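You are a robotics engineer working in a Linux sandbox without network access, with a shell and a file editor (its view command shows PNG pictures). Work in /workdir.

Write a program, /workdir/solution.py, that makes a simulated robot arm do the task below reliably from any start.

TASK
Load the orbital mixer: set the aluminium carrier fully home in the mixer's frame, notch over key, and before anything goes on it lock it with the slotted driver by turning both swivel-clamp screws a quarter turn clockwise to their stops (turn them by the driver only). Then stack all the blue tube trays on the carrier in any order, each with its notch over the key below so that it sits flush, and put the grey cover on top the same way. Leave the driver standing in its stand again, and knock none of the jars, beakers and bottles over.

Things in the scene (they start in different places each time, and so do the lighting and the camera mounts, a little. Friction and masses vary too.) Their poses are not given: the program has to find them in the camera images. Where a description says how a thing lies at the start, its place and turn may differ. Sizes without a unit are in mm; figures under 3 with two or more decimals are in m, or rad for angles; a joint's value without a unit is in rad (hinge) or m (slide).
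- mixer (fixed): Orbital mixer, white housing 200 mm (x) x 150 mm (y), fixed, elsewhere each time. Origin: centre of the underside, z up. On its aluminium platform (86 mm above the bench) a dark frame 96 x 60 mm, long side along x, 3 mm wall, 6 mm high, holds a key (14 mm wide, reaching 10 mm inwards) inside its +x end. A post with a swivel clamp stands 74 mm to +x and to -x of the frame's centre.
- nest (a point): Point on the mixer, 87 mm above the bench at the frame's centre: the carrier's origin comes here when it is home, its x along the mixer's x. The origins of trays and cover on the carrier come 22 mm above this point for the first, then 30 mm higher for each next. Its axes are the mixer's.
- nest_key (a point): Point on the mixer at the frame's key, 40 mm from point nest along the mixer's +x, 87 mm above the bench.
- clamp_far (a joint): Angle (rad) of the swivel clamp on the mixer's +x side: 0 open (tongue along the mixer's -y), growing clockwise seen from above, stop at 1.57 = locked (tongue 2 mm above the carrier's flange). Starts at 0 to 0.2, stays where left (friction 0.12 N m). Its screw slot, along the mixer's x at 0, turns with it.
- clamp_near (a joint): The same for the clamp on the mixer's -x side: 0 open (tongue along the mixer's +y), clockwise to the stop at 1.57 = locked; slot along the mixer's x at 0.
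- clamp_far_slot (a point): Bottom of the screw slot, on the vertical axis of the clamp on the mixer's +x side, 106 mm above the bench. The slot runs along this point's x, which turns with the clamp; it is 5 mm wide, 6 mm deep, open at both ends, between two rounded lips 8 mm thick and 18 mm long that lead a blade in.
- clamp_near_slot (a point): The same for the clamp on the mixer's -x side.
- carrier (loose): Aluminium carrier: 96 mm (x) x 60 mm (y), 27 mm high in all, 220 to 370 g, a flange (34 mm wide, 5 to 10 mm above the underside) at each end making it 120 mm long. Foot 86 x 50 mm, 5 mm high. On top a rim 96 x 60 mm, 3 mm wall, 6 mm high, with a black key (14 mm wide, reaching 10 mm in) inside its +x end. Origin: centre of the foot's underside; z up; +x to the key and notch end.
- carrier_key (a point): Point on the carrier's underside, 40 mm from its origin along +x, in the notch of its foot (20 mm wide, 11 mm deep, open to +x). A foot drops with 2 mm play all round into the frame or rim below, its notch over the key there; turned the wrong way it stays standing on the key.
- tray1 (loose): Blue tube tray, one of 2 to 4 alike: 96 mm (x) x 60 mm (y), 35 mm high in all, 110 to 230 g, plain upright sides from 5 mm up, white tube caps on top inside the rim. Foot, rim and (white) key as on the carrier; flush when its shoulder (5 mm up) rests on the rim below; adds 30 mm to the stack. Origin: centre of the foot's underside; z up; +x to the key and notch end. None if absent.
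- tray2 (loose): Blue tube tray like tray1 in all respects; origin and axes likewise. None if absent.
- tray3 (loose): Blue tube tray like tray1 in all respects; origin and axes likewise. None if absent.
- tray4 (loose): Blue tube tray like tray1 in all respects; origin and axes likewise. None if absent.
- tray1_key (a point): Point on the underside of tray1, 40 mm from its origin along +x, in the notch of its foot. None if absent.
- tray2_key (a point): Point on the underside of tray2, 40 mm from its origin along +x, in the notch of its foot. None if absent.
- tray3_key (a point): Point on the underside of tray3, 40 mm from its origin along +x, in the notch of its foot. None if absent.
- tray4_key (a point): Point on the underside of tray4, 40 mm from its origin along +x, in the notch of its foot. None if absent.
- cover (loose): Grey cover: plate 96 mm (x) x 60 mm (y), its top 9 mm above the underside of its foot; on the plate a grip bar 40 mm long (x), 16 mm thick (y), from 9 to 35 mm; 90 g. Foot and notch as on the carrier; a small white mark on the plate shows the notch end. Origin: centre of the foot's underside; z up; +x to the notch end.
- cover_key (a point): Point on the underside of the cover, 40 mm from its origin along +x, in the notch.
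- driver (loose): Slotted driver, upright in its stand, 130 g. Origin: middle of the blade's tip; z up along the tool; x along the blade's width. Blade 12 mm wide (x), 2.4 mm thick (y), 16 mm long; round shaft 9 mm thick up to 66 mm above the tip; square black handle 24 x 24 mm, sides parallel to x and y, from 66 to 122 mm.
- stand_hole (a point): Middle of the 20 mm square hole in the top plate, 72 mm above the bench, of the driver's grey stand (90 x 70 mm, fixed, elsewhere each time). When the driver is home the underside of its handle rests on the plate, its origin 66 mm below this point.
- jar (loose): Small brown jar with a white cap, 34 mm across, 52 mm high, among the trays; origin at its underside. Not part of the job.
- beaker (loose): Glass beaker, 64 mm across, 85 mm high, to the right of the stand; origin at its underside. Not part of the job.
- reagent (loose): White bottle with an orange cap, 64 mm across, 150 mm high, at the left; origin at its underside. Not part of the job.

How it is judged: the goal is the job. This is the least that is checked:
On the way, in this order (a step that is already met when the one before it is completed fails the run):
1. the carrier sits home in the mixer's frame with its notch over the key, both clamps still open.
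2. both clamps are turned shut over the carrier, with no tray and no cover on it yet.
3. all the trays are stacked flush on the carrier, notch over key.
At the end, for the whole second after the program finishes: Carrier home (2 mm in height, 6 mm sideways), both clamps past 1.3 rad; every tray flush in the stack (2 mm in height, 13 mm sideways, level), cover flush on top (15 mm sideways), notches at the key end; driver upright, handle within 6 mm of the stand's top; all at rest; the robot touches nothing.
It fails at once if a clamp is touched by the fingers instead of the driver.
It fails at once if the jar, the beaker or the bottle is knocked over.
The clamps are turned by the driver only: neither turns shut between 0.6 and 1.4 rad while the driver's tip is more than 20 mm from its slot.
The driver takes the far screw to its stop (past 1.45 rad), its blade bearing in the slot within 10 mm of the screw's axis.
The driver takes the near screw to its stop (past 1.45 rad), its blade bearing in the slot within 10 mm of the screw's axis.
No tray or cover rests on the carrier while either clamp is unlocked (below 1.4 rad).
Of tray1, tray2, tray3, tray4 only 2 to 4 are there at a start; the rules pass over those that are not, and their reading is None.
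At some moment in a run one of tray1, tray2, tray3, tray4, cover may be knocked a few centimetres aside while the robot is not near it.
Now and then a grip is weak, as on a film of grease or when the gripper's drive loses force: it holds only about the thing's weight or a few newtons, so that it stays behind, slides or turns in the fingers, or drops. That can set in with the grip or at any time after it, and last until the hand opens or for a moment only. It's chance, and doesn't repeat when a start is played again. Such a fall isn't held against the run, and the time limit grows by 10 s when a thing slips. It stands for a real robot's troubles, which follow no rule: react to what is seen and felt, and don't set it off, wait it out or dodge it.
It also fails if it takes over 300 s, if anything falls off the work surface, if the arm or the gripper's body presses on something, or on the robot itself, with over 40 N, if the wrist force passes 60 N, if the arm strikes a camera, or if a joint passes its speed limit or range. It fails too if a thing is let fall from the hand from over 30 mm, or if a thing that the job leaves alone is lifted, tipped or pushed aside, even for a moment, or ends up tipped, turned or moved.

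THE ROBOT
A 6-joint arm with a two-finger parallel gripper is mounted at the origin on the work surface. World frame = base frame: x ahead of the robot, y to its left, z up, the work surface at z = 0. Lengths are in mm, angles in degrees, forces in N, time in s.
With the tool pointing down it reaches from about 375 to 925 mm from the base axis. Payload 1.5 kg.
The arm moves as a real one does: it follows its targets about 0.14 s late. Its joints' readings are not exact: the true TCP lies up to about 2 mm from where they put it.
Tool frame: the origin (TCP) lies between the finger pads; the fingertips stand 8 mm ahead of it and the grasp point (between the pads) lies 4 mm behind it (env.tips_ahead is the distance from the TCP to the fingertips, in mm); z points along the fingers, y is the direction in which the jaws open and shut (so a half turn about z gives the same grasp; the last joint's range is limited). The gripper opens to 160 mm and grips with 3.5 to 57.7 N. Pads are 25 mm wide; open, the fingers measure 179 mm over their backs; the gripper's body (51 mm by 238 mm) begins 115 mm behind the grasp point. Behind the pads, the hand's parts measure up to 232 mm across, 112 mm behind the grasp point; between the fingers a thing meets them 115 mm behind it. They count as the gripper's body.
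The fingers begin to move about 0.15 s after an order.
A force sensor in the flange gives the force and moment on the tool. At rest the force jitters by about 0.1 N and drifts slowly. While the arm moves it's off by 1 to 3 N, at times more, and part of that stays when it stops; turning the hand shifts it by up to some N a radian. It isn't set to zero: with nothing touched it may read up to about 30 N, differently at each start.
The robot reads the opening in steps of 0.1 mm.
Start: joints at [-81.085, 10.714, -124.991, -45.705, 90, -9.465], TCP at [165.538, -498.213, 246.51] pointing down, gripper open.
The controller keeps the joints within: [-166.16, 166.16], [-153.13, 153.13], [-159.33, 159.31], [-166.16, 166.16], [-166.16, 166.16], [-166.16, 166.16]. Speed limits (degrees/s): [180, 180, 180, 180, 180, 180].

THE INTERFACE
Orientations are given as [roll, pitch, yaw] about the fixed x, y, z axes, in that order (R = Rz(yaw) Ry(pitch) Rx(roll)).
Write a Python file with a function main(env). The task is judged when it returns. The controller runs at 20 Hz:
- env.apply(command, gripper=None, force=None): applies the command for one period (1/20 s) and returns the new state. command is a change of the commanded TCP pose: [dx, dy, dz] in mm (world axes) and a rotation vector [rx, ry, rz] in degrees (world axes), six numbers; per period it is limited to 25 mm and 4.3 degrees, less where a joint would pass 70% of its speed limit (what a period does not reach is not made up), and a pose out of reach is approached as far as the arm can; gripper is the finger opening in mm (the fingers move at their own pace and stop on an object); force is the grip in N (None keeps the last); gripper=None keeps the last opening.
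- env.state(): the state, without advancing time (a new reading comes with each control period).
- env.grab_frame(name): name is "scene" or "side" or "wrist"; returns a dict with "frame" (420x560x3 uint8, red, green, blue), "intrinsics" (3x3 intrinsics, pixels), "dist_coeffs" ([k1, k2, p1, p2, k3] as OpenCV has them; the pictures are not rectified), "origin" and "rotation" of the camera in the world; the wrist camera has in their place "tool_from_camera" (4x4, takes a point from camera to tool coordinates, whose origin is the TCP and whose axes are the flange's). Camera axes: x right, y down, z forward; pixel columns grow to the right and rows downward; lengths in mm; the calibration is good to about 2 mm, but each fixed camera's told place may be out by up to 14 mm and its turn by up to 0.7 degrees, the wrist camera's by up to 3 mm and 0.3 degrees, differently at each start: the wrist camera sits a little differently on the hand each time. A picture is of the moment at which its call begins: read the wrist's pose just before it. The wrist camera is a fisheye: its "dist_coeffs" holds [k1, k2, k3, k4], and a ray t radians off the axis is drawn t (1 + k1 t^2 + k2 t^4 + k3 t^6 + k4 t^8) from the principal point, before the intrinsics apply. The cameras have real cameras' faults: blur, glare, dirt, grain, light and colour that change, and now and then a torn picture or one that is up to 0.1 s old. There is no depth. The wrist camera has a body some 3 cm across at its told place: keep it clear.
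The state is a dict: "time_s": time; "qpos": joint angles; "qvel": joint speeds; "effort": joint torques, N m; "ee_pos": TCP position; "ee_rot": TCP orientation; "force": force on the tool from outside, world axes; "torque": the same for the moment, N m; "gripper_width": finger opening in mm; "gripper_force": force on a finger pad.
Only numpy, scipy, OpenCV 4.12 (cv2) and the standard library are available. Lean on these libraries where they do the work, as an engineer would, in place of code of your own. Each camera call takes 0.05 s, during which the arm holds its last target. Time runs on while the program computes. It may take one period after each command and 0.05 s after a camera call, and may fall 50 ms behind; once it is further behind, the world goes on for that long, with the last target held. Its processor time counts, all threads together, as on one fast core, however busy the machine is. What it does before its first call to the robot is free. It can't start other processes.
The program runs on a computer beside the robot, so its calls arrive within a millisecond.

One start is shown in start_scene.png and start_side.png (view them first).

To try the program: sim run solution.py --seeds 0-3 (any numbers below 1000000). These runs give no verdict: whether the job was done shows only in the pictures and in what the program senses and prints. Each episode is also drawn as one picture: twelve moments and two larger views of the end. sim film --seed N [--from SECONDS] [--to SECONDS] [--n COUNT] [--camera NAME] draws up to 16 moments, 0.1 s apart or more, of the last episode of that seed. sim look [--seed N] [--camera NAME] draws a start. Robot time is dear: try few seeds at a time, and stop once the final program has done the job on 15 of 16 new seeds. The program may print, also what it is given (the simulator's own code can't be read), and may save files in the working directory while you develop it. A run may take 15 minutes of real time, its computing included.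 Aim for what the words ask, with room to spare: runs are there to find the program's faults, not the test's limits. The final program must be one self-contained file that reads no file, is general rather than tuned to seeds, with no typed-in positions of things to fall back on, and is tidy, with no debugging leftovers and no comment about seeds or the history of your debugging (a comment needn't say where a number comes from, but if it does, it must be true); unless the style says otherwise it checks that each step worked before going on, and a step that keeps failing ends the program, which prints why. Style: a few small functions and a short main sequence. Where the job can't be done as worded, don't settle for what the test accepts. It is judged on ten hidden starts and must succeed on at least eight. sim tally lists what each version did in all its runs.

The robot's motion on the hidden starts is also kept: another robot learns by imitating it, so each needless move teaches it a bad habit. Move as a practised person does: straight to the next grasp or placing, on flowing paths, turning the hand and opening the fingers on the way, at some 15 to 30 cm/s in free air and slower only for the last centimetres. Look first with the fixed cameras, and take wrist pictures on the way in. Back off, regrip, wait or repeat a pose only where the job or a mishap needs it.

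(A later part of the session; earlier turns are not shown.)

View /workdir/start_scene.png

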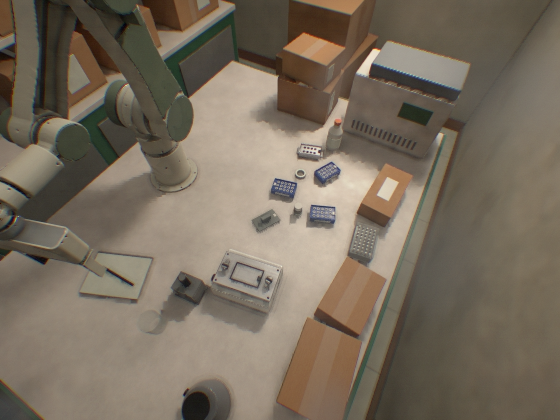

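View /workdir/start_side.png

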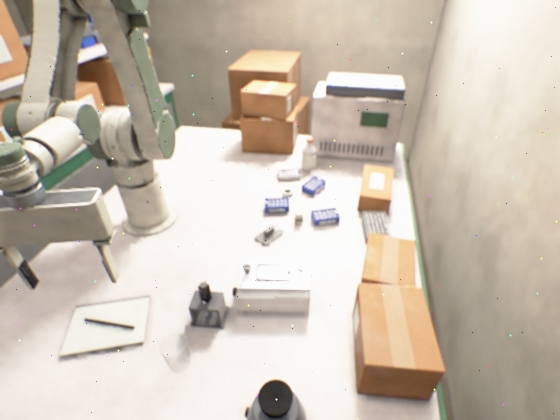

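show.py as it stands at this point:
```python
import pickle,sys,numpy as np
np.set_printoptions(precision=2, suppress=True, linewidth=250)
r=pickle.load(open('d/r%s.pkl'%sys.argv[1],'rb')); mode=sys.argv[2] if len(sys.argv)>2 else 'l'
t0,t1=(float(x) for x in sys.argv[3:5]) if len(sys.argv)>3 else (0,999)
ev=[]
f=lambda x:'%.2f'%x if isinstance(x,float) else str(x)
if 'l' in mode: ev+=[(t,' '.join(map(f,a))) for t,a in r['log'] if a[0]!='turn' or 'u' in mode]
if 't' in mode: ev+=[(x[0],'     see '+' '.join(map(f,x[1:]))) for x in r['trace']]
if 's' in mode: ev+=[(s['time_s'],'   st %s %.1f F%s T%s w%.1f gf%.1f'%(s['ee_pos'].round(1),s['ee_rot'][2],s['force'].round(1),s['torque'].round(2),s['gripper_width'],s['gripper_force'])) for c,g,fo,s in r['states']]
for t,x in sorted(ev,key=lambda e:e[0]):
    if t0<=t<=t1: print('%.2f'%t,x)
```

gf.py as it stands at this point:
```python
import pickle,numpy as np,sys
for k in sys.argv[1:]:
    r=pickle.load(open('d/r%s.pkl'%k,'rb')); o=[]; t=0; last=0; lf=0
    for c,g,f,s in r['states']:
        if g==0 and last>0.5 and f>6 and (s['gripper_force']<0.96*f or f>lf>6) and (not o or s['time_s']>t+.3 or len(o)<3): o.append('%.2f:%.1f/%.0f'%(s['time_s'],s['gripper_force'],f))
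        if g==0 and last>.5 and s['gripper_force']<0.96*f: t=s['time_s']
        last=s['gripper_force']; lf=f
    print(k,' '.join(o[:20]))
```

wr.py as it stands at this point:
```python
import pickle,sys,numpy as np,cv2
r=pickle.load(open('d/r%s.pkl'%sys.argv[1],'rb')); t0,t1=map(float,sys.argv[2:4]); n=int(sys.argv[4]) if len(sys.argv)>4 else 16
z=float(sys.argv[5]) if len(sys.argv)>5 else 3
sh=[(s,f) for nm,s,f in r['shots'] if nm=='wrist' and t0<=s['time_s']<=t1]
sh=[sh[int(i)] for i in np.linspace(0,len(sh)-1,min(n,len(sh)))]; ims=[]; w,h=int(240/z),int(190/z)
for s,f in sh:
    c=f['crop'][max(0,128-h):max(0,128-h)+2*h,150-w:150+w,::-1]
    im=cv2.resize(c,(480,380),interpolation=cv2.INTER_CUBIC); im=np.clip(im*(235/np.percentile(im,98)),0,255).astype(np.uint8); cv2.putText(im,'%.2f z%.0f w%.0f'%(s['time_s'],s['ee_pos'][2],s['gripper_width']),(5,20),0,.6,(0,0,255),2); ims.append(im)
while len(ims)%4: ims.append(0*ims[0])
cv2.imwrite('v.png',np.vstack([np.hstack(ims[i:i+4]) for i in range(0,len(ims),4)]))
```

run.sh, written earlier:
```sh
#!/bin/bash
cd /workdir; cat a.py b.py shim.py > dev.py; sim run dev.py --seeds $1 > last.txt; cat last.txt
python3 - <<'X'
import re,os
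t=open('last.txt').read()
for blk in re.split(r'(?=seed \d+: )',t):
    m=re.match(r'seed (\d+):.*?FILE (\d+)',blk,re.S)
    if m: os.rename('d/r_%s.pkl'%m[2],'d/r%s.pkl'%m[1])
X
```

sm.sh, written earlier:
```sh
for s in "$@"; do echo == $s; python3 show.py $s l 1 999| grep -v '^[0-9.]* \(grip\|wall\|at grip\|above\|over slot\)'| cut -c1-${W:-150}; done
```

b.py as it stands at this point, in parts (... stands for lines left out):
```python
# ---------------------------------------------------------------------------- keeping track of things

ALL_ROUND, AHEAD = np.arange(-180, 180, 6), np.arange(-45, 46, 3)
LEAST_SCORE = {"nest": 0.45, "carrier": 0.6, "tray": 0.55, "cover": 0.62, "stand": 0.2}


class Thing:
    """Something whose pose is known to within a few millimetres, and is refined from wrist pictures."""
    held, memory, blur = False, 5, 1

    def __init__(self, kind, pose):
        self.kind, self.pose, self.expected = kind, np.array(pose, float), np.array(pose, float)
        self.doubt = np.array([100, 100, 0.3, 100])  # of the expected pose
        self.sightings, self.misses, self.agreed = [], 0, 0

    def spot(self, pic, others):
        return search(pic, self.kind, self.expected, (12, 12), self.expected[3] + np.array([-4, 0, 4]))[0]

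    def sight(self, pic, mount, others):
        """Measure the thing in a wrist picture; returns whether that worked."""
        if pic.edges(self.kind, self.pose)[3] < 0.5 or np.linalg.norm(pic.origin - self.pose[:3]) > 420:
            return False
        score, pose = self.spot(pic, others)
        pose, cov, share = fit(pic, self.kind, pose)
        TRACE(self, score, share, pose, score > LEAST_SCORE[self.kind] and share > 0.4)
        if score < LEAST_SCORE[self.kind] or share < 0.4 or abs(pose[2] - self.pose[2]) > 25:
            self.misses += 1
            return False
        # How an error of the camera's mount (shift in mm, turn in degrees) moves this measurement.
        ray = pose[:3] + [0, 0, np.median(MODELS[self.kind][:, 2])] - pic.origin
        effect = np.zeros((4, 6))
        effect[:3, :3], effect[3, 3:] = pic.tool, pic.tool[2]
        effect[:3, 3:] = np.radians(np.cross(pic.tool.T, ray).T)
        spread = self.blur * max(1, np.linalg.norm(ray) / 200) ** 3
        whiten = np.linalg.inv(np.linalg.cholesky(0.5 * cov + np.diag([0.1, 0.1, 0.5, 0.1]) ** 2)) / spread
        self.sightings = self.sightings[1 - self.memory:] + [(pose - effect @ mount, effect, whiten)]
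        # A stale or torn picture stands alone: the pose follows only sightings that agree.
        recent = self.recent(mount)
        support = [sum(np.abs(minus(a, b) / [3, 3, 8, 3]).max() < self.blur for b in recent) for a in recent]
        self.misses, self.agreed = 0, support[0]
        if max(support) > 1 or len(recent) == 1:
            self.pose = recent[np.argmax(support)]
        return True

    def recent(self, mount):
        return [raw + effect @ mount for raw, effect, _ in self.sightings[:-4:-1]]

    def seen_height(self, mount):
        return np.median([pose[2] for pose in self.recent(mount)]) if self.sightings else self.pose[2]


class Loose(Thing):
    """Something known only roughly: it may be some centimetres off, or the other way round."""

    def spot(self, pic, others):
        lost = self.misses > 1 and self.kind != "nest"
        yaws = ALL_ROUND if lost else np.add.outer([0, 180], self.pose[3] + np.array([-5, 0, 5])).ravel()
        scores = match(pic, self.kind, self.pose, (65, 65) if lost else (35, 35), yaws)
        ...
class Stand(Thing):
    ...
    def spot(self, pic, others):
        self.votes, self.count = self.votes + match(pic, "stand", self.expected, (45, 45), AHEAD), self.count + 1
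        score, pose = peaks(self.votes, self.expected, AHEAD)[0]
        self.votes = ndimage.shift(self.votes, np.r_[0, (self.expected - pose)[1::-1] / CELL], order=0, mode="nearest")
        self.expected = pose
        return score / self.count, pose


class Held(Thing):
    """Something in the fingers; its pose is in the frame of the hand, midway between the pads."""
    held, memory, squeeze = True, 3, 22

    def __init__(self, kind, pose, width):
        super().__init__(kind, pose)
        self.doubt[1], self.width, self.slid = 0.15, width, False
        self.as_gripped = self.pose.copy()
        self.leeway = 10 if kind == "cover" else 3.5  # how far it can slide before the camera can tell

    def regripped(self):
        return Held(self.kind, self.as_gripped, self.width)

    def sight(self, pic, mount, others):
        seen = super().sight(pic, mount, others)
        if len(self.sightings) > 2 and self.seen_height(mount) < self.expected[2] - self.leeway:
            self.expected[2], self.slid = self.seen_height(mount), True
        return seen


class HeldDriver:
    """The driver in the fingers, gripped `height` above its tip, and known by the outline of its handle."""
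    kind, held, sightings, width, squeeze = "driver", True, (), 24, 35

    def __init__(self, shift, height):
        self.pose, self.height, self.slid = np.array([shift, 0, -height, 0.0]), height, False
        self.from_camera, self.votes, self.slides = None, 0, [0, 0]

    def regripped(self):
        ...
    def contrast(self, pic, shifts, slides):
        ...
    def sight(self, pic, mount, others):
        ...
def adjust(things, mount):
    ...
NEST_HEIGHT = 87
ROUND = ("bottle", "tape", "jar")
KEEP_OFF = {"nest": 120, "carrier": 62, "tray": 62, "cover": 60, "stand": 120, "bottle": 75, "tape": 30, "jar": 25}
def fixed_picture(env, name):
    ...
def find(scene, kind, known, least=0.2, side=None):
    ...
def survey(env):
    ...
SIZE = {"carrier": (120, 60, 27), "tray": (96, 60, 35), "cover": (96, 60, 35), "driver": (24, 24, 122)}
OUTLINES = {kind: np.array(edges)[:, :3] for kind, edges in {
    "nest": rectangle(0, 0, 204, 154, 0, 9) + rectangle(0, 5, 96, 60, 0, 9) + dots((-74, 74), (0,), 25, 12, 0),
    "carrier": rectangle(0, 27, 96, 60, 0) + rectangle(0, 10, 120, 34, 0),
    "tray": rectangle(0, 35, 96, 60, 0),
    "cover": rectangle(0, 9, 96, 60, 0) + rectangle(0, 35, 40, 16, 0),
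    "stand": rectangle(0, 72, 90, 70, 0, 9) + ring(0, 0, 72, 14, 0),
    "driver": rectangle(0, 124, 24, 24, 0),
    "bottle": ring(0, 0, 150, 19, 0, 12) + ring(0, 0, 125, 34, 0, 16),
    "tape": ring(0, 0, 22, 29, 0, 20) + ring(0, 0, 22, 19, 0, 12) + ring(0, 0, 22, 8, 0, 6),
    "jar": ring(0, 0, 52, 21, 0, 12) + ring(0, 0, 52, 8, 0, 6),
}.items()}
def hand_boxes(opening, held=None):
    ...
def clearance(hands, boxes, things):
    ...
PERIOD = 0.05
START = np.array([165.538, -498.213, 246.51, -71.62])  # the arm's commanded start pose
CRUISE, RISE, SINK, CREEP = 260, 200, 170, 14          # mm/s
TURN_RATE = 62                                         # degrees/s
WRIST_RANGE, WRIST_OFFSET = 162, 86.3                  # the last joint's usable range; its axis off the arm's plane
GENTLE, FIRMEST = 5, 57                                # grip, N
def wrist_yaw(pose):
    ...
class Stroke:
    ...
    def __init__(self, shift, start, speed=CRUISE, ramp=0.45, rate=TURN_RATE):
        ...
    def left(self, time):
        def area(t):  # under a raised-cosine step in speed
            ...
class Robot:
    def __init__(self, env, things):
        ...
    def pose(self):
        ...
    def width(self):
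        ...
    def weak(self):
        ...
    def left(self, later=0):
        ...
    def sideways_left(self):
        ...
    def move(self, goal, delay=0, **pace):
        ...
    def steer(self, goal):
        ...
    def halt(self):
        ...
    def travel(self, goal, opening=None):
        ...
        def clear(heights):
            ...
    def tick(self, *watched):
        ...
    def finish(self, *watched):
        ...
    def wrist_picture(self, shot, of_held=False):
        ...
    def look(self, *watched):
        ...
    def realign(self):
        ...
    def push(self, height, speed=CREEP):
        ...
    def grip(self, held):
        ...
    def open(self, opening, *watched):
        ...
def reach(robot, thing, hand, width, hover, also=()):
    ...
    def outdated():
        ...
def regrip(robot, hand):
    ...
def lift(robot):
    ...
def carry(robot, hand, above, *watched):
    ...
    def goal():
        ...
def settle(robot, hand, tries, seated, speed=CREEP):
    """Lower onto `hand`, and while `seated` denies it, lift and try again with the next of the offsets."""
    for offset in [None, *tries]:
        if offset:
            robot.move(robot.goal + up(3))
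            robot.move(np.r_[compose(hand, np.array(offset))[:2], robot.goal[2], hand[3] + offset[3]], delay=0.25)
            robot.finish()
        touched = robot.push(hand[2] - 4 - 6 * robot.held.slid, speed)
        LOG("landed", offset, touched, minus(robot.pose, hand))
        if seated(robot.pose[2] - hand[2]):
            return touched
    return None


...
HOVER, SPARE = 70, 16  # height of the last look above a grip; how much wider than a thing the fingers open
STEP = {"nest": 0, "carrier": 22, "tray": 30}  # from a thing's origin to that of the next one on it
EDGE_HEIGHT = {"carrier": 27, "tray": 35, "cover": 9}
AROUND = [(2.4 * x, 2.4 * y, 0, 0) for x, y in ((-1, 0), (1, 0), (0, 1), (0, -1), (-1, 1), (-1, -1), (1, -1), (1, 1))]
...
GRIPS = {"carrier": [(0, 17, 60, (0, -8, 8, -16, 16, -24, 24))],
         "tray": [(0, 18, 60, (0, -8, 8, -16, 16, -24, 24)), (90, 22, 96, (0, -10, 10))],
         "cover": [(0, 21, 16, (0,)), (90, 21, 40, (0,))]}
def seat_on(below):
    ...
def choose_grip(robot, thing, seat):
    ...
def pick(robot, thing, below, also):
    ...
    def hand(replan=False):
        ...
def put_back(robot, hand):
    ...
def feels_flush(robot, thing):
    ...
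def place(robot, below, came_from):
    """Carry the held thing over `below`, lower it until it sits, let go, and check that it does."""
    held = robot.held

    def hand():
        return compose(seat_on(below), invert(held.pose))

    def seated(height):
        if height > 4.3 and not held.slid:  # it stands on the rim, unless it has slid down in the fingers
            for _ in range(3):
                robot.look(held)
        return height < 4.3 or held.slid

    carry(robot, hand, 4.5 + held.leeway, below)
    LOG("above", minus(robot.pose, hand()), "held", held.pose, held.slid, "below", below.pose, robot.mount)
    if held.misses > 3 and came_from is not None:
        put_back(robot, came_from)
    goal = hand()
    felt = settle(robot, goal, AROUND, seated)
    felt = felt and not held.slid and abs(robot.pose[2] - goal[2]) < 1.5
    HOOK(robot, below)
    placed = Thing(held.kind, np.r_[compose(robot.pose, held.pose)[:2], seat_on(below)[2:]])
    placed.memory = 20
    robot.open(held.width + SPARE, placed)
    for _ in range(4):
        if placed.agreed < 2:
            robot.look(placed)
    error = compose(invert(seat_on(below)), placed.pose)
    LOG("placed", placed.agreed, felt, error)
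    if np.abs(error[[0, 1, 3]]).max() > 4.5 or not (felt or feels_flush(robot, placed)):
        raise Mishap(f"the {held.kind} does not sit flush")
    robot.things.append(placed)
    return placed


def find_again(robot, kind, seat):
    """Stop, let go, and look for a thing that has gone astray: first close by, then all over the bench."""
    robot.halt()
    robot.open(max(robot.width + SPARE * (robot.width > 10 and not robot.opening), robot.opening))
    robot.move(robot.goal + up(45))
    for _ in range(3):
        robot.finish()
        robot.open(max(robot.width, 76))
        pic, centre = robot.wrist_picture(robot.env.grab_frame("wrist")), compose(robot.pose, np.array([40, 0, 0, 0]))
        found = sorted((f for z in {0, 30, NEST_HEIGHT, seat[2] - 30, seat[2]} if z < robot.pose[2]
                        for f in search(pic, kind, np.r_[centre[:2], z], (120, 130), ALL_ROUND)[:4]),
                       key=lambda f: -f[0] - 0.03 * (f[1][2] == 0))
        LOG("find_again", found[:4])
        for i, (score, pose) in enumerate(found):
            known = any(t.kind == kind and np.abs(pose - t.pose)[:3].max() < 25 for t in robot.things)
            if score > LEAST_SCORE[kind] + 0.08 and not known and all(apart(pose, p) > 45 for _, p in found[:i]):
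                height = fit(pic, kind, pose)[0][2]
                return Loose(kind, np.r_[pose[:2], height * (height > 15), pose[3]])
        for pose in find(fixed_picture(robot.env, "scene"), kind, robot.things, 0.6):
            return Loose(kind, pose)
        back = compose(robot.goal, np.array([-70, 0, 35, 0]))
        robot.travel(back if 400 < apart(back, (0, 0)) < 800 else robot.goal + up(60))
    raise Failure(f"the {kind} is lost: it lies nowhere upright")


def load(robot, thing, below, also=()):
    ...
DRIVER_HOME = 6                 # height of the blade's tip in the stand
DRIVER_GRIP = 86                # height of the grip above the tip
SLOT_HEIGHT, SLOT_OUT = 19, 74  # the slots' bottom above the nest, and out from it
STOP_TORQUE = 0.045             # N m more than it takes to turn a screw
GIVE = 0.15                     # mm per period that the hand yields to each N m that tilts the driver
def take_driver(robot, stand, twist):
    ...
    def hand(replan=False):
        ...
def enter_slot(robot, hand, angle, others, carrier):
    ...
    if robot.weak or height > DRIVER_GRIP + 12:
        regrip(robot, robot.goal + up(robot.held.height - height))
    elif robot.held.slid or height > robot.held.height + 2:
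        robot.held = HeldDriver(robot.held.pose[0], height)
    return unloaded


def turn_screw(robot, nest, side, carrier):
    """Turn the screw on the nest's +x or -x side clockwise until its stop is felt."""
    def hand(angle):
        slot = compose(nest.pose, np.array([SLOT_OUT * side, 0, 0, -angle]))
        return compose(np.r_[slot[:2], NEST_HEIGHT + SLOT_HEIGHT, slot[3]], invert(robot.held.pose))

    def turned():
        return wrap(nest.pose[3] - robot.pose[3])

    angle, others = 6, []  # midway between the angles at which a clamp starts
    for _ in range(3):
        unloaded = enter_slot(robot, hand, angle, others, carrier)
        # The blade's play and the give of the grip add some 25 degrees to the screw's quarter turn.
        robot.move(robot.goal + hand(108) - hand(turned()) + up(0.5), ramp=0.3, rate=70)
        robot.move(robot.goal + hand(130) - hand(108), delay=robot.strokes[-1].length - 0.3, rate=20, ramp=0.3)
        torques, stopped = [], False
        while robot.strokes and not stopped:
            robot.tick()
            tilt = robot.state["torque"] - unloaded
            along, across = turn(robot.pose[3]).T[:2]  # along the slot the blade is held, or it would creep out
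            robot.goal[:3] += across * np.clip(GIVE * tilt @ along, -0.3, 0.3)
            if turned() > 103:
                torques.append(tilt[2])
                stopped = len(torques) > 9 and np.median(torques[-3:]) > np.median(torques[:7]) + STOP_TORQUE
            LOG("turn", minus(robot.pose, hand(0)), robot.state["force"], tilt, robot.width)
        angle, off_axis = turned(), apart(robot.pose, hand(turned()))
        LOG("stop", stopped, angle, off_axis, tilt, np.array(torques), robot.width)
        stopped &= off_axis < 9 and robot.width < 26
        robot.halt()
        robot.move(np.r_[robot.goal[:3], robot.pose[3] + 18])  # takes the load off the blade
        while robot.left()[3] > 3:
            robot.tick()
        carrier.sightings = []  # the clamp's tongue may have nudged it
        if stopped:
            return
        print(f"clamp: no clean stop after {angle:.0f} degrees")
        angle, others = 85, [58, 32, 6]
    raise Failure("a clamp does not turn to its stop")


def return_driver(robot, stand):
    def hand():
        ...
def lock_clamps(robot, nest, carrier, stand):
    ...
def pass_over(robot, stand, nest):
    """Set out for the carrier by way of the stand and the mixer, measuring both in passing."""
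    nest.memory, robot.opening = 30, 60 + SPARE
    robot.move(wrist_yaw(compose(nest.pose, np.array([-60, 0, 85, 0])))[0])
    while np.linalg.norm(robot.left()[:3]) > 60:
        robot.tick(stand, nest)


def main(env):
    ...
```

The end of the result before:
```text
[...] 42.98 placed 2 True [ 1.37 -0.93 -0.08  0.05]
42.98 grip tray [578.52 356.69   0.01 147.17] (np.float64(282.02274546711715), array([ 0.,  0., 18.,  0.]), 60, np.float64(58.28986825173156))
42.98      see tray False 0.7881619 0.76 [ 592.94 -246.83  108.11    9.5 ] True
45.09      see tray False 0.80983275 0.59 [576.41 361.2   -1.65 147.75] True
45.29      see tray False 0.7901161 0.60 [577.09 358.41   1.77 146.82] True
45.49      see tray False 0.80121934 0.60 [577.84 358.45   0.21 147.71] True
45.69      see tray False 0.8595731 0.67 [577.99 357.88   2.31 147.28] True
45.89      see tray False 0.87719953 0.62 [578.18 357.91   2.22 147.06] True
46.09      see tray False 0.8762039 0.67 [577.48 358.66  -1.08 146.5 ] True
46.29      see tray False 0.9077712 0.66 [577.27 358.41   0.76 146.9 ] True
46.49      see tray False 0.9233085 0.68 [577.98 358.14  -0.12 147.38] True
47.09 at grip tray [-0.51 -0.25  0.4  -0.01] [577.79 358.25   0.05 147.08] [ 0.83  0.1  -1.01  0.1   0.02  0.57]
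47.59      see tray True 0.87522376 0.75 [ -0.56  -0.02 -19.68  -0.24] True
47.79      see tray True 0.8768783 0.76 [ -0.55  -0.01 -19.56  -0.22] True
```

```bash
cd /workdir && python3 - <<'X'
s=open('b.py').read()
def rep(a,b,n=1):
    global s
    assert s.count(a)==n,(a,s.count(a))
    s=s.replace(a,b)
def between(a,b,new):
    global s
    i=s.index(a); j=s.index(b,i); s=s[:i]+new+s[j:]
rep('''    """Something whose pose is known to within a few millimetres, and is refined from wrist pictures."""
    held, memory, blur = False, 5, 1
''','''    """Something whose pose is known to within a few millimetres, and is refined from wrist pictures."""
    held, memory, blur = False, 20, 1
''')
between("        # A stale or torn picture stands alone","class Loose",'''        self.misses = 0
        return True

    def seen(self, mount):
        """The poses at which it has been sighted, the latest first."""
        return [raw + effect @ mount for raw, effect, _ in self.sightings[::-1]]

    def support(self, pose, poses):
        return sum(np.abs(minus(pose, other) / [3, 3, 8, 3]).max() < self.blur for other in poses)


class Rough(Thing):
    """Something known only roughly.  Stale or torn pictures disagree: its pose follows the majority of sightings."""
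    jury = 20

    def sight(self, pic, mount, others):
        if not super().sight(pic, mount, others):
            return False
        poses = self.seen(mount)[:self.jury]
        self.pose = max([self.pose, *poses], key=lambda pose: self.support(pose, poses))
        return True


''')
between("class Loose","class Held(",'''class Nest(Rough):
    def spot(self, pic, others):
        return search(pic, "nest", self.pose, (35, 35), self.pose[3] + np.array([-5, 0, 5, 175, 180, 185]))[0]


class Loose(Rough):
    """Something on the bench: it may be the other way round, or have been knocked some centimetres aside."""
    memory, jury = 5, 3

    def spot(self, pic, others):
        lost = self.misses > 1
        yaws = ALL_ROUND if lost else self.pose[3] + np.array([-5, 0, 5, 175, 180, 185])
        scores = match(pic, self.kind, self.pose, (65, 65) if lost else (35, 35), yaws)
        scores[np.abs(wrap(yaws - self.pose[3])) > 135] -= 0.05
        rivals = [t for t in others if t.kind == self.kind and t is not self and abs(t.pose[2] - self.pose[2]) < 12]
        own = (found for found in peaks(scores, self.pose, yaws) if all(apart(found[1], t.pose) > 45 for t in rivals))
        return next(own, (0, self.pose))


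class Stand(Rough):
    """The driver's stand.  Shadows look much like it, so the matches of all pictures are pooled."""
    memory, jury, blur, votes, count = 12, 3, 3, 0, 0

    def spot(self, pic, others):
        self.votes, self.count = self.votes + match(pic, "stand", self.expected, (45, 45), AHEAD), self.count + 1
        score, pose = peaks(self.votes, self.expected, AHEAD)[0]
        self.votes = ndimage.shift(self.votes, np.r_[0, (self.expected - pose)[1::-1] / CELL], order=0, mode="nearest")
        self.expected = pose
        return score / self.count, pose


''')
# the nest needs no class of its own
between("class Nest(","class Loose","")
rep('''    memory, jury = 5, 3

    def spot(self, pic, others):
        lost = self.misses > 1
''','''
    def __init__(self, kind, pose):
        super().__init__(kind, pose)
        if kind != "nest":  # it can move, so only the latest sightings count
            self.memory, self.jury = 5, 3

    def spot(self, pic, others):
        lost = self.misses > 1 and self.kind != "nest"
''')
rep('''"""Something on the bench: it may be the other way round, or have been knocked some centimetres aside."""''','''"""Something found by the scene camera: it may be some centimetres off, or the other way round."""''')
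rep('''        self.misses = 0
        return True
''','''        latest = self.seen(mount)[:3]
        self.misses, self.agreed = 0, self.support(latest[0], latest)
        return True
''')
between("class Held(","class HeldDriver",'''class Held(Thing):
    """Something in the fingers; its pose is in the frame of the hand, midway between the pads."""
    held, memory, squeeze = True, 8, 22

    def __init__(self, kind, pose, width):
        super().__init__(kind, [pose[0], 0, pose[2], 90 * round(pose[3] / 90)])
        self.doubt, self.as_gripped = np.array([3, 0.15, 0.3, 0.5]), self.pose.copy()
        self.height, self.width, self.slid = -pose[2], width, False

    def regripped(self):
        return Held(self.kind, self.as_gripped, self.width)

    def sight(self, pic, mount, others):
        seen = super().sight(pic, mount, others)
        if len(self.sightings) > 2 and self.kind != "cover":  # the plain cover does not show its distance well
            height = np.median(self.seen(mount)[:3], 0)[2]
            if height < self.expected[2] - 3.5:
                self.pose[2] = self.expected[2] = height
                self.sightings, self.slid = self.sightings[-2:], True
        return seen


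''')
rep('''    nest.memory, robot.opening = 30, 60 + SPARE
''','''    robot.opening = 60 + SPARE
''')
rep("    placed.memory = 20\n","")
rep('''        touched = robot.push(hand[2] - 4 - 6 * robot.held.slid, speed)
''','''        slide = -robot.held.pose[2] - robot.held.height
        touched = robot.push(hand[2] - 4 - max(slide, 0) - 2 * robot.held.slid, speed)
''')
rep('''    carry(robot, hand, 4.5 + held.leeway, below)
''','''    if apart(robot.pose, hand()) < 40:  # after a miss: move aside for a fresh look at the seat that it hides
        carry(robot, lambda: compose(seat_on(below), compose(np.array([0, 100, 0, 0]), invert(held.pose))), 25, below)
        for _ in range(5):
            robot.look(below)
    carry(robot, hand, 16 if held.kind == "cover" else 8, below)
''')
rep('''            if turned() > 103:
                torques.append(tilt[2])
                stopped = len(torques) > 9 and np.median(torques[-3:]) > np.median(torques[:7]) + STOP_TORQUE
''','''            readings.append((turned(), tilt[2]))
            stopped = at_stop(np.array(readings))
''')
rep("torques, stopped = [], False","readings, stopped = [], False")
rep("np.array(torques), robot.width","np.array(readings)[-14:, 1], robot.width")
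rep('''def turn_screw(''','''def at_stop(readings):
    """Whether the last of the readings (angle, torque) rise above the trend that the sensor's drift gives."""
    if readings[-1, 0] < 115:
        return False
    trend = np.polyfit(*readings[(readings[:, 0] > 65) & (readings[:, 0] < 113)].T, 1)
    return np.median(readings[-3:, 1] - np.polyval(trend, readings[-3:, 0])) > STOP_TORQUE


def turn_screw(''')
open('b.py','w').write(s)
X
cat > t12.py <<'X'
exec(open('rp.py').read())
for k in range(24,46):
    r=rec(k); R=[]; o=[]
    for t,a in r['log']:
        if not isinstance(a[0],str): continue
        if a[0]=='turn' and len(a[3])==3: R.append((-a[1][3],a[3][2]))
        if a[0]=='stop':
            R=np.array(R); tr=np.polyfit(*R[(R[:,0]>65)&(R[:,0]<113)].T,1); res=R[:,1]-np.polyval(tr,R[:,0])
            o.append('%s/%.0f pre%.3f'%(next(('%.0f'%R[i-1,0] for i in range(3,len(R)+1) if at_stop(R[:i])),'-(%.3f)'%np.median(res[-3:])),R[-1,0],np.abs(res[(R[:,0]>65)&(R[:,0]<115)]).max())); R=[]
    print(k,o)
X
python3 t12.py
```

```text
24 ['119/123 pre0.009', '120/120 pre0.013']
25 ['121/121 pre0.015', '119/121 pre0.015']
26 ['118/120 pre0.008', '119/124 pre0.016']
27 ['119/119 pre0.010', '120/120 pre0.009']
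28 ['119/119 pre0.017', '120/120 pre0.011']
29 ['119/119 pre0.014', '119/120 pre0.009']
30 ['120/120 pre0.017', '119/119 pre0.015']
31 ['120/124 pre0.021', '119/121 pre0.018']
32 ['120/120 pre0.015', '119/120 pre0.012']
33 ['122/122 pre0.021', '119/119 pre0.014']
34 ['119/123 pre0.016', '119/124 pre0.017']
35 ['119/119 pre0.012', '118/118 pre0.010']
36 ['121/121 pre0.007', '122/122 pre0.017']
37 ['119/119 pre0.013', '120/120 pre0.011']
38 ['118/118 pre0.025', '118/118 pre0.022']
39 ['119/122 pre0.012', '119/121 pre0.011']
40 ['119/119 pre0.017', '120/120 pre0.013']
41 ['120/121 pre0.016', '121/121 pre0.017']
42 ['-(0.018)/117 pre0.018', '-(0.008)/118 pre0.016']
43 ['-(0.041)/120 pre0.012', '120/120 pre0.022']
44 ['-(0.039)/118 pre0.011', '119/119 pre0.010']
45 ['118/118 pre0.014', '119/119 pre0.012']
```

```bash
cd /workdir && python3 - <<'X'
s=open('b.py').read()
a='''                return Loose(kind, np.r_[pose[:2], height * (height > 15), pose[3]])'''
assert a in s
s=s.replace(a,'''                return Loose(kind, np.r_[pose[:2], np.clip(height, pose[2] + 3, pose[2] + 8) * (height > 15), pose[3]])''')
open('b.py','w').write(s)
X
cat > miss.py <<'X'
_place=place; _hit=set(); _seat=seat_on; _off=[0]
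def seat_on(b): return _seat(b)+[0,_off[0],0,0]
def place(robot,below,came):
    k=robot.held.kind
    _off[0]=0 if k in _hit else 6.5; _hit.add(k)
    try: return _place(robot,below,came)
    finally: _off[0]=0
X
./run.sh 45 miss.py 2>&1 | grep -v 'drawn\|printed\|END'; W=200 bash sm.sh 45 | sed 's/np.float32//g;s/array//g'| grep -v 'landed (\|driver' | cut -c1-130; ./run.sh 42,43,46-51 2>&1 | grep -v 'drawn\|printed\|END';  W=200 bash sm.sh 42 43 {46..51} | sed 's/np.float32//g;s/array//g'| grep -v 'landed None False \[.* -[34]\.[09][0-9]* \|driver\|placed 2 True\|landed None True \[.* -\?0\.[0-9]* .*\]$' | cut -c1-60
```

```text
seed 45: ran (117.17 s, 3.77 s of it while the program computed)
  peaks (forces smoothed over 0.04 s; joint_speed as a share of its limit): {'wrist_N': 12.35, 'joint_speed': 0.46}
    carrier: the carrier does not sit flush
    tray: the tray does not sit flush
    cover: the cover does not sit flush
    done: carrier locked, 2 trays and the cover stacked
1 run
== 45
12.74 landed None True [0.43 0.31 4.44 0.15]
12.99 placed 2 False [-0.15 -0.28  0.03  0.05]
14.64 felt top True 3.36
14.64 MISHAP the carrier does not sit flush
15.64 find_again [((0.92670906), ([ 588.67, -243.89,   87.  ,    6.  ])), ((0.6970608), ([ 581.17, -246.39,   57.  ,   12.  ])), (
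22.09 landed None True [ 0.79 -0.76  2.6   0.14]
22.39 placed 2 False [ 0.5  -1.23  0.08 -0.17]
24.49 felt top True -0.79
32.09 landed None True [ 0.77 -0.37 -0.36  0.  ]
34.39 stop True 119.00 2.31 [-0.04  0.29  0.16] [0.07 0.06 0.08 0.08 0.08 0.08 0.08 0.09 0.09 0.08 0.11 0.11 0.14 0.16] 23.79
38.84 landed None True [ 0.88 -0.5  -0.41  0.01]
41.19 stop True 120.04 0.89 [ 0.48 -0.18  0.19] [0.06 0.08 0.08 0.07 0.08 0.07 0.08 0.09 0.08 0.1  0.11 0.12 0.15 0.19] 23.79
45.29 landed None False [-0.17 -0.15 -3.99 -0.02]
54.90 landed None True [ 1.25 -0.22  5.84  0.02]
65.95 placed 2 None [ 1.55  0.88  0.03 -0.01]
67.75 felt top True 3.99
67.75 MISHAP the tray does not sit flush
68.75 find_again [((0.8385935), ([ 591.77, -236.3 ,  109.  ,   12.  ])), ((0.671855), ([ 584.27, -238.8 ,   87.  ,   12.  ])), ((0
75.37 landed None True [ 0.74 -0.6   0.22 -0.05]
75.67 placed 2 False [ 0.78 -1.27 -0.05  0.  ]
77.87 felt top True -0.91
86.32 landed None True [ 1.1  -0.35  0.05  0.01]
86.57 placed 2 True [ 1.   -0.88 -0.11  0.01]
93.97 landed None True [ 0.86 -0.46  5.04  0.01]
104.78 placed 2 None [ 2.7  -2.1   0.08  4.75]
104.78 MISHAP the cover does not sit flush
105.92 find_again [((0.84703386), ([ 596.16, -241.58,  169.  ,   12.  ])), ((0.58507466), ([ 526.16, -334.08,    0.  ,    6.  ])),
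112.92 landed None True [ 0.23 -0.12  1.7  -0.23]
113.22 placed 2 False [ 1.07 -0.41  0.06 -0.63]
115.07 felt top True -0.99
seed 42: ran (71.01 s, 2.31 s of it while the program computed)
  peaks (forces smoothed over 0.04 s; joint_speed as a share of its limit): {'wrist_N': 10.16, 'joint_speed': 0.44}
    done: carrier locked, 3 trays and the cover stacked
seed 43: ran (71.08 s, 2.23 s of it while the program computed)
  peaks (forces smoothed over 0.04 s; joint_speed as a share of its limit): {'wrist_N': 9.73, 'joint_speed': 0.45}
    done: carrier locked, 3 trays and the cover stacked
seed 46: ran (87.78 s, 2.83 s of it while the program computed)
  peaks (forces smoothed over 0.04 s; joint_speed as a share of its limit): {'wrist_N': 14.47, 'joint_speed': 0.44}
    tray: the grip is weak
    cover: the cover does not sit flush
    done: carrier locked, 3 trays and the cover stacked
seed 47: ran (85.52 s, 2.72 s of it while the program computed)
  peaks (forces smoothed over 0.04 s; joint_speed as a share of its limit): {'wrist_N': 10.67, 'joint_speed': 0.42}
    tray: the tray is not to be seen where it was
    done: carrier locked, 4 trays and the cover stacked
seed 48: ran (70.38 s, 2.28 s of it while the program computed)
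  peaks (forces smoothed over 0.04 s; joint_speed as a share of its limit): {'wrist_N': 13.18, 'joint_speed': 0.49}
    done: carrier locked, 3 trays and the cover stacked
seed 49: ran (69.41 s, 2.16 s of it while the program computed)
  peaks (forces smoothed over 0.04 s; joint_speed as a share of its limit): {'wrist_N': 10.74, 'joint_speed': 0.49}
    done: carrier locked, 3 trays and the cover stacked
seed 50: ran (76.76 s, 2.36 s of it while the program computed)
  peaks (forces smoothed over 0.04 s; joint_speed as a share of its limit): {'wrist_N': 9.73, 'joint_speed': 0.49}
    done: carrier locked, 3 trays and the cover stacked
seed 51: ran (62.68 s, 2.18 s of it while the program computed)
  peaks (forces smoothed over 0.04 s; joint_speed as a share of its limit): {'wrist_N': 9.55, 'joint_speed': 0.54}
    done: carrier locked, 2 trays and the cover stacked
8 run
== 42
22.76 stop True 117.99 2.11 [-0.23  0.2   0.62] [0.46 0.46 0
29.56 stop True 121.04 0.87 [ 0.34 -0.28  0.62] [0.48 0.48 0
== 43
22.37 stop True 119.01 3.60 [-0.49  0.47  0.25] [0.16 0.15 0
29.17 stop True 121.01 1.09 [ 0.31 -0.07  0.29] [0.17 0.18 0
== 46
22.16 stop True 120.00 4.45 [-0.29  0.6   0.29] [0.21 0.2  0
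29.06 stop True 121.04 1.93 [0.21 0.06 0.29] [0.22 0.22 0.22
39.21 REGRIP
73.78 placed 2 False [-1.26 -1.52  0.01  0.51]
75.42 felt top True 1.86
75.42 MISHAP the cover does not sit flush
76.42 find_again [((0.8859562), ([ 541.19, -285.1 ,  199.  ,
83.88 placed 2 False [ 2.46 -0.91 -0.07  0.34]
85.78 felt top True -1.05
== 47
12.74 placed 2 False [ 0.43 -0.35  0.06  0.1 ]
14.74 felt top True -0.73
23.54 stop True 118.00 1.73 [-0.27  0.39  0.27] [0.17 0.17 0
30.19 stop True 118.05 0.58 [ 0.06 -0.19  0.24] [0.16 0.17 0
34.69 landed None False [-0.12 -0.1  -4.   -0.01]
67.78 MISHAP the tray is not to be seen where it was
68.53 find_again [((0.70098805), ([683.66, 306.01,   0.  , -
== 48
21.91 stop True 121.99 5.26 [-0.32  0.67  0.12] [0.06 0.05 0
28.81 stop True 121.00 1.26 [ 0.43 -0.19  0.11] [0.05 0.05 0
== 49
22.14 stop True 118.98 2.69 [-0.07  0.36  0.3 ] [0.18 0.18 0
29.04 stop True 122.03 1.27 [ 0.38 -0.01  0.33] [0.22 0.21 0
== 50
22.36 stop True 120.01 2.82 [-0.36  0.33  0.42] [0.35 0.35 0
29.21 stop True 121.06 1.21 [ 0.24 -0.14  0.42] [0.35 0.35 0
== 51
22.29 stop True 119.99 2.71 [-0.14  0.46  0.35] [0.27 0.26 0
29.24 stop True 123.03 0.78 [0.   0.02 0.36] [0.26 0.26 0.25
```

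```bash
cd /workdir && python3 show.py 46 lt 64 75.5 | cut -c1-180; python3 gf.py 46;  python3 show.py 47 lt 63.5 71 | cut -c1-180; python3 show.py 47 l 0 1; python3 wr.py 46 68 74 8 3.2
```

View /workdir/v.png

```text
64.07      see tray True 0.79443634 0.70 [  0.09   0.26 -17.31   0.02] True
64.27      see tray True 0.80894256 0.66 [ -0.21   0.07 -17.78   0.08] True
64.52 above [ 0.81  0.69 16.2   0.08] held [ -0.44   0.1  -18.49   0.  ] False below [ 537.06 -282.04  138.92    4.12] [-2.24 -0.19 -0.21 -0.03 -0.24  0.62]
65.27 landed None True [ 0.27 -0.03  0.29  0.02]
65.37      see tray False 0.83011425 0.67 [ 538.05 -282.55  169.47    4.16] True
65.57 placed 2 True [ 0.92 -0.59  0.1   0.09]
65.57 grip cover [439.45 -51.41   0.   229.59] (np.float64(272.11367388117714), array([ 0.,  0., 21.,  0.]), 16, np.float64(49.98737018694743))
65.57      see tray False 0.86996275 0.68 [ 538.33 -282.52  169.95    4.27] True
68.03      see cover False 0.81777555 0.80 [440.01 -50.37  -0.84 409.39] True
68.22 grip cover [439.83 -50.3    0.   409.62] (np.float64(177.0963912447416), array([  0.,   0.,  21., 180.]), 16, np.float64(49.98833919159463))
68.22      see cover False 0.8333656 0.83 [439.53 -51.61   4.99 409.72] True
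68.42      see cover False 0.8495036 0.84 [439.83 -50.35   1.74 409.78] True
68.62      see cover False 0.8911999 0.85 [438.48 -52.01   6.2  409.06] True
68.83      see cover False 0.87378824 0.88 [438.66 -52.46   8.12 409.82] True
69.42 at grip cover [ 3.19 -1.43  1.99 -0.07] [439.8  -50.48   0.03 409.57] [-2.31 -0.18 -0.17 -0.03 -0.22  0.62]
69.92      see cover True 0.8835416 0.81 [  1.49   0.39 -18.19 539.99] True
70.12      see cover True 0.8876804 0.78 [  0.77   0.51 -19.84 539.91] True
70.33      see cover True 0.8685951 0.76 [  0.29   0.19 -21.75 540.18] True
70.33      see tray False 0.2558235 0.33 [ 545.79 -292.66  168.82    7.99] False
70.53      see cover True 0.8686029 0.80 [  0.82   0.12 -20.62 540.24] True
70.53      see tray False 0.3067239 0.40 [ 543.98 -287.97  168.85    6.91] False
70.72      see cover True 0.8390986 0.77 [  1.07   0.2  -20.18 540.26] True
70.72      see tray False 0.37085295 0.46 [ 543.78 -286.08  168.06    4.9 ] False
70.92      see cover True 0.8620422 0.82 [  1.57   0.13 -18.95 540.25] True
70.92      see tray False 0.49422768 0.48 [ 541.66 -283.82  169.05    4.45] False
71.12      see cover True 0.8351134 0.76 [  2.23   0.04 -17.1  540.19] True
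71.12      see tray False 0.6008076 0.55 [ 541.68 -284.5   168.69    3.95] True
71.33      see cover True 0.83220756 0.79 [  1.95  -0.13 -18.81 540.09] True
71.33      see tray False 0.6306926 0.56 [ 540.77 -284.24  169.35    4.14] True
71.53      see cover True 0.8687221 0.82 [  1.72  -0.15 -19.28 540.12] True
71.53      see tray False 0.6593436 0.52 [ 541.09 -284.57  168.87    4.3 ] True
71.72      see cover True 0.85703456 0.84 [  1.48  -0.12 -19.65 540.37] True
71.72      see tray False 0.6995692 0.60 [ 541.33 -284.6   168.78    4.33] True
71.92      see cover True 0.57880735 0.68 [  0.68  -0.05 -21.44 540.51] False
71.92      see tray False 0.77140844 0.70 [ 541.02 -284.26  169.      4.07] True
72.33 above [-2.02  2.69 18.63  0.24] held [  0.51  -0.02 -22.7  540.09] False below [ 538.52 -282.56  169.26    4.1 ] [-1.77 -0.22  0.09 -0.1  -0.29  0.74]
73.47 landed None True [ 0.69 -0.7   3.65 -0.02]
73.62      see cover False 0.71508515 0.74 [ 531.82 -284.83  218.      5.16] True
73.78 placed 2 False [-1.26 -1.52  0.01  0.51]
73.78      see cover False 0.76346946 0.85 [ 532.05 -284.57  213.2     4.31] True
75.42 felt top True 1.86
75.42 MISHAP the cover does not sit flush
46 39.11:15.5/22 39.21:14.8/57 39.26:14.8/57 79.38:57.0/57
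64.24 landed None True [ 0.37 -0.07  0.47  0.03]
64.39      see tray False 0.763662 0.63 [ 524.83 -246.29  170.24  -10.36] True
64.54 placed 2 True [ 0.96 -0.17  0.04 -0.09]
64.54 grip tray [615.59 301.18   0.   -12.  ] (np.float64(10.43536898614718), array([ 0.,  0., 18.,  0.]), 60, np.float64(68.28238871767138))
64.54      see tray False 0.83888745 0.65 [ 524.68 -246.18  168.72  -10.66] True
66.98      see tray False 0.36776716 0.26 [646.51 319.25 -10.29 167.6 ] False
67.18      see tray False 0.45009595 0.30 [647.   317.1   -4.88 166.69] False
67.38      see tray False 0.5019127 0.61 [683.92 305.97   1.61 -13.93] False
67.58      see tray False 0.46648905 0.60 [684.27 305.76   3.43 -14.14] False
67.78 MISHAP the tray is not to be seen where it was
67.78      see tray False 0.471134 0.63 [684.31 305.95   1.16 -14.59] False
68.53 find_again [(np.float32(0.70098805), array([683.66, 306.01,   0.  , -12.  ])), (np.float32(0.58677363), array([683.66, 303.51,  30.  , -12.  ])), (np.float32(0.4059627), arra
68.53 grip tray [683.66 306.01   0.   -12.  ] (np.float64(8.836387125603673), array([ 0.,  0., 18.,  0.]), 60, np.float64(89.512283704769))
68.98      see tray False 0.71438897 0.62 [684.18 305.84   1.82 -14.  ] True
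69.18      see tray False 0.7371758 0.64 [684.38 305.75   2.61 -13.91] True
69.38      see tray False 0.80445635 0.63 [684.97 305.51   3.02 -13.36] True
69.58      see tray False 0.7160357 0.63 [684.96 305.66   2.74 -14.03] True
69.78      see tray False 0.73325425 0.67 [684.8  305.67   1.1  -13.9 ] True
70.48 at grip tray [-0.39 -0.36  0.48 -0.01] [684.48 305.76   0.06 -13.87] [-3.18  0.34 -2.27  0.3   0.19  0.35]
70.88      see tray True 0.74044096 0.67 [ -0.58   0.27 -17.76  -0.03] True
0.00 [('nest', array([ 525., -245.,   87.,  -12.])), ('carrier', array([382.5, 390. ,   0. , -24. ])), ('tray', array([675., 145.,   0., -42.])), ('tray', array([465. , 122.5,   0. , 168. ])), ('tray', array([612.5, 300. ,   0. , -12. ])), ('tray', array([ 470.,   20.,    0., -174.])), ('cover', array([680. ,   7.5,   0. ,  84. ])), ('stand', array([ 442.5, -405. ,    0. ,   12. ])), ('bottle', array([477.5, 485. ,   0. ,   0. ])), ('tape', array([540., 165.,   0.,   0.])), ('jar', array([570.,  25.,   0.,   0.]))]
```

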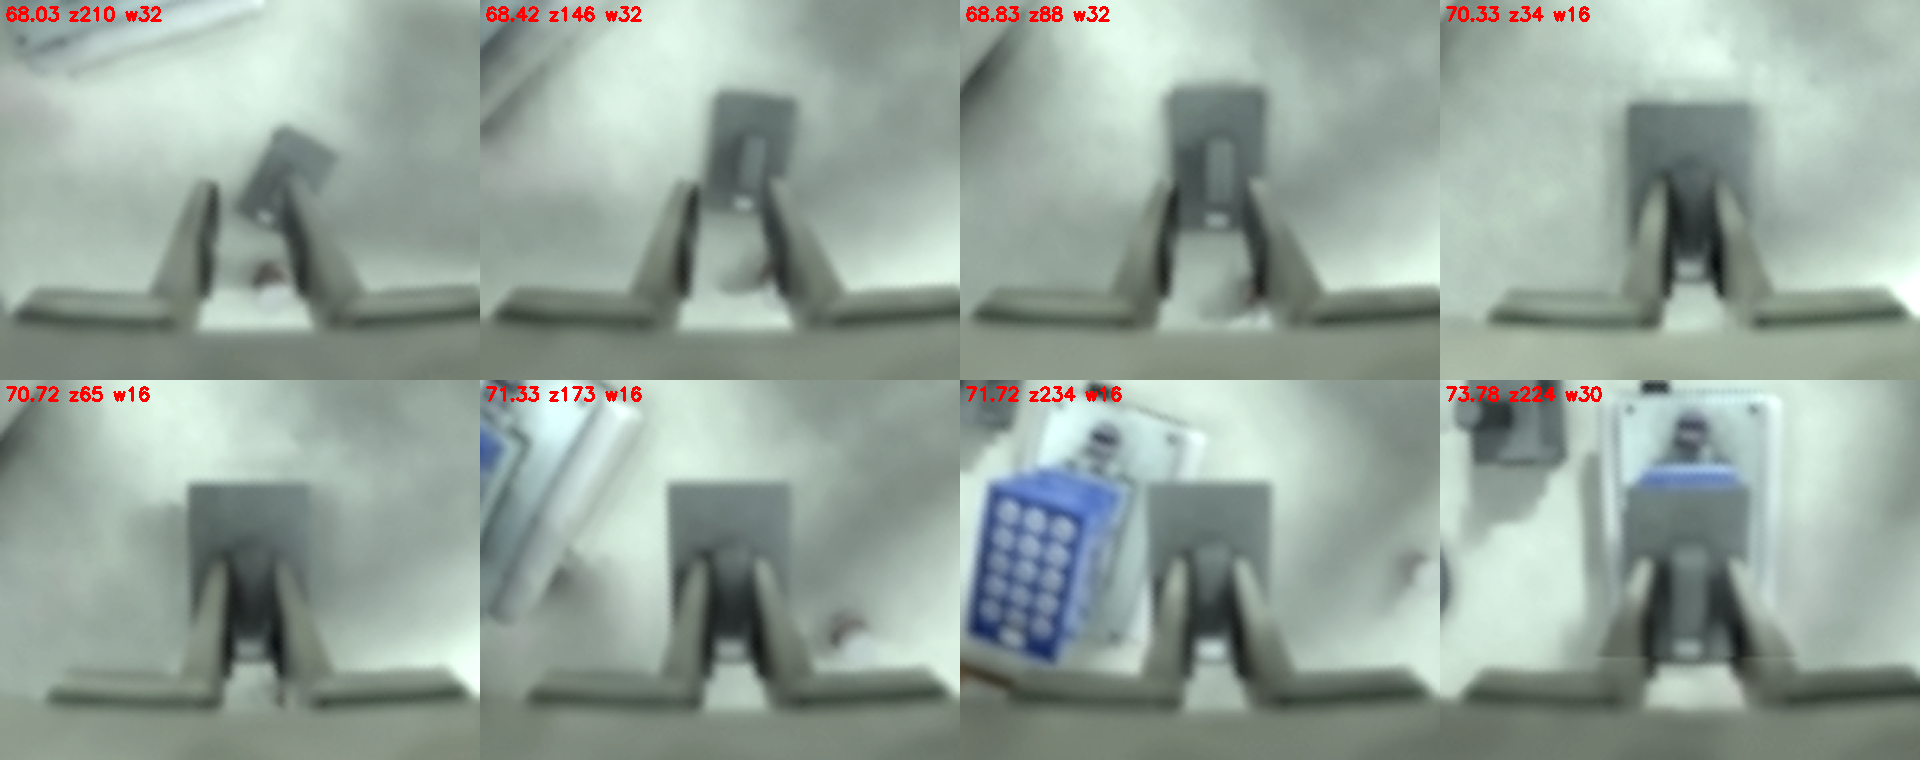

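```bash
cd /workdir && python3 show.py 46 lt 76 86 | cut -c1-180 | grep -v "cover True"; cat > t13.py <<'X'
import pickle,numpy as np
np.set_printoptions(precision=1,suppress=True,linewidth=200)
for k in range(36,52):
    r=pickle.load(open('d/r%d.pkl'%k,'rb')); L=[(t,a) for t,a in r['log'] if isinstance(a[0],str)]
    yaw={round(s['time_s'],2):s['ee_rot'][2] for c,g,f,s in r['states']}; T=np.array(sorted(yaw)); Y=lambda t:yaw[T[np.abs(T-t).argmin()]]
    prev=None
    for t,a in L:
        if a[0]=='at grip': g=t
        if a[0]=='above':
            b=a[6]; S=np.array([x[5] for x in r['trace'] if g<x[0]<=t and x[6] and not x[2] and abs(x[5][2]-b[2])<8])
            land=next(q for u,q in L if u>t and q[0]=='landed')
            if prev is not None and abs((Y(t)-prev+180)%360-180)>45: print(k,a[3][2].round(),'dyaw %.0f'%abs((Y(t)-prev+180)%360-180),len(S),np.median(S-b,0)[:2] if len(S) else '',land[3][2].round(1))
            prev=Y(t)
X
python3 t13.py
```

```text
76.42 find_again [(np.float32(0.8859562), array([ 541.19, -285.1 ,  199.  ,    6.  ])), (np.float32(0.74059856), array([ 556.19, -275.1 ,  169.  ,    0.  ])), (np.float32(0.6472662
76.42 grip cover [ 541.19 -285.1   202.      6.  ] (np.float64(135.01949346744152), array([  0.,   0.,  21., 180.]), 16, np.float64(10.735823790339879))
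77.13      see cover False 0.8207371 0.66 [ 534.18 -284.06  210.94    4.47] True
77.33      see cover False 0.8591117 0.83 [ 540.21 -283.56  197.63    3.97] True
77.53      see cover False 0.85342646 0.79 [ 535.29 -283.94  210.98    4.64] True
77.73      see cover False 0.80431634 0.75 [ 536.14 -283.97  205.91    4.88] True
77.93      see cover False 0.80212486 0.75 [ 538.92 -283.79  198.94    5.21] True
78.53 at grip cover [-0.43  0.28  0.19 -0.02] [ 537.76 -283.82  202.03    4.8 ] [-1.79 -0.22  0.1  -0.1  -0.28  0.75]
80.03      see tray False 0.7678439 0.64 [ 541.41 -283.85  169.96    3.48] True
80.13      see tray False 0.71020234 0.61 [ 541.73 -284.85  168.07    4.17] True
80.13      see tray False 0.7069438 0.63 [ 541.36 -284.86  167.91    3.88] True
80.13      see tray False 0.6925832 0.61 [ 541.57 -284.66  168.03    4.26] True
80.13      see tray False 0.6906941 0.63 [ 541.61 -284.63  167.73    4.2 ] True
80.13      see tray False 0.6893453 0.59 [ 541.72 -284.93  166.93    4.21] True
80.48      see tray False 0.69625294 0.61 [ 541.39 -284.32  168.69    4.13] True
80.68      see tray False 0.71490705 0.60 [ 542.22 -284.74  168.14    4.28] True
80.88      see tray False 0.7768829 0.67 [ 541.12 -283.93  171.18    4.45] True
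81.38 above [ 0.06  0.63 33.14 -0.06] held [ -0.08  -0.09 -21.22 180.1 ] True below [ 541.77 -284.42  168.99    4.25] [-2.5  -0.2  -0.13 -0.03 -0.17  0.62]
83.58 landed None True [ 0.91 -0.56  3.03 -0.07]
83.73      see cover False 0.6670853 0.76 [ 531.97 -286.61  222.59    4.09] True
83.88 placed 2 False [ 2.46 -0.91 -0.07  0.34]
83.88      see cover False 0.73132217 0.82 [ 545.58 -284.97  195.68    4.56] True
83.88      see cover False 0.73047733 0.78 [ 545.47 -285.09  196.37    4.65] True
85.78 felt top True -1.05
36 -19.0 dyaw 180 14 [ 0.2 -0.2] -0.1
36 -19.0 dyaw 180 4 [0.9 0.5] -0.2
38 -19.0 dyaw 178 11 [-0.3 -0.7] -0.1
38 -18.0 dyaw 180 4 [2.3 3.2] 0.2
39 -18.0 dyaw 180 12 [ 0.3 -0.5] -0.0
39 -19.0 dyaw 180 13 [-0.2 -0.3] 0.1
41 -19.0 dyaw 179 10 [ 0.3 -0.3] -0.2
41 -19.0 dyaw 180 5 [1.9 2.5] 0.0
41 -18.0 dyaw 179 6 [-0.2  0.4] 0.3
42 -19.0 dyaw 179 5 [-2.1 -6.6] -0.3
42 -23.0 dyaw 180 7 [0.1 0.6] -1.4
43 -19.0 dyaw 180 12 [ 0.4 -1.1] -0.1
43 -18.0 dyaw 180 4 [1.1 2.2] 0.6
46 -19.0 dyaw 179 11 [ 0.3 -2.1] -0.0
46 -18.0 dyaw 180 3 [2.5 4.6] 0.3
46 -23.0 dyaw 180 5 [ 2.6 -1.9] 3.7
47 -19.0 dyaw 180 10 [ 0.5 -0.6] 0.0
47 -18.0 dyaw 180 4 [4.4 4.3] 0.5
49 -19.0 dyaw 180 9 [-0. -0.] -0.3
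49 -19.0 dyaw 180 4 [0.4 1.4] 0.1
50 -19.0 dyaw 180 12 [ 0.7 -0.1] -0.1
50 -19.0 dyaw 180 1 [1.2 2.9] 0.1
51 -19.0 dyaw 180 5 [-0.1 -0.5] -0.3
51 -22.0 dyaw 180 5 [0.7 0.9] -0.0
```

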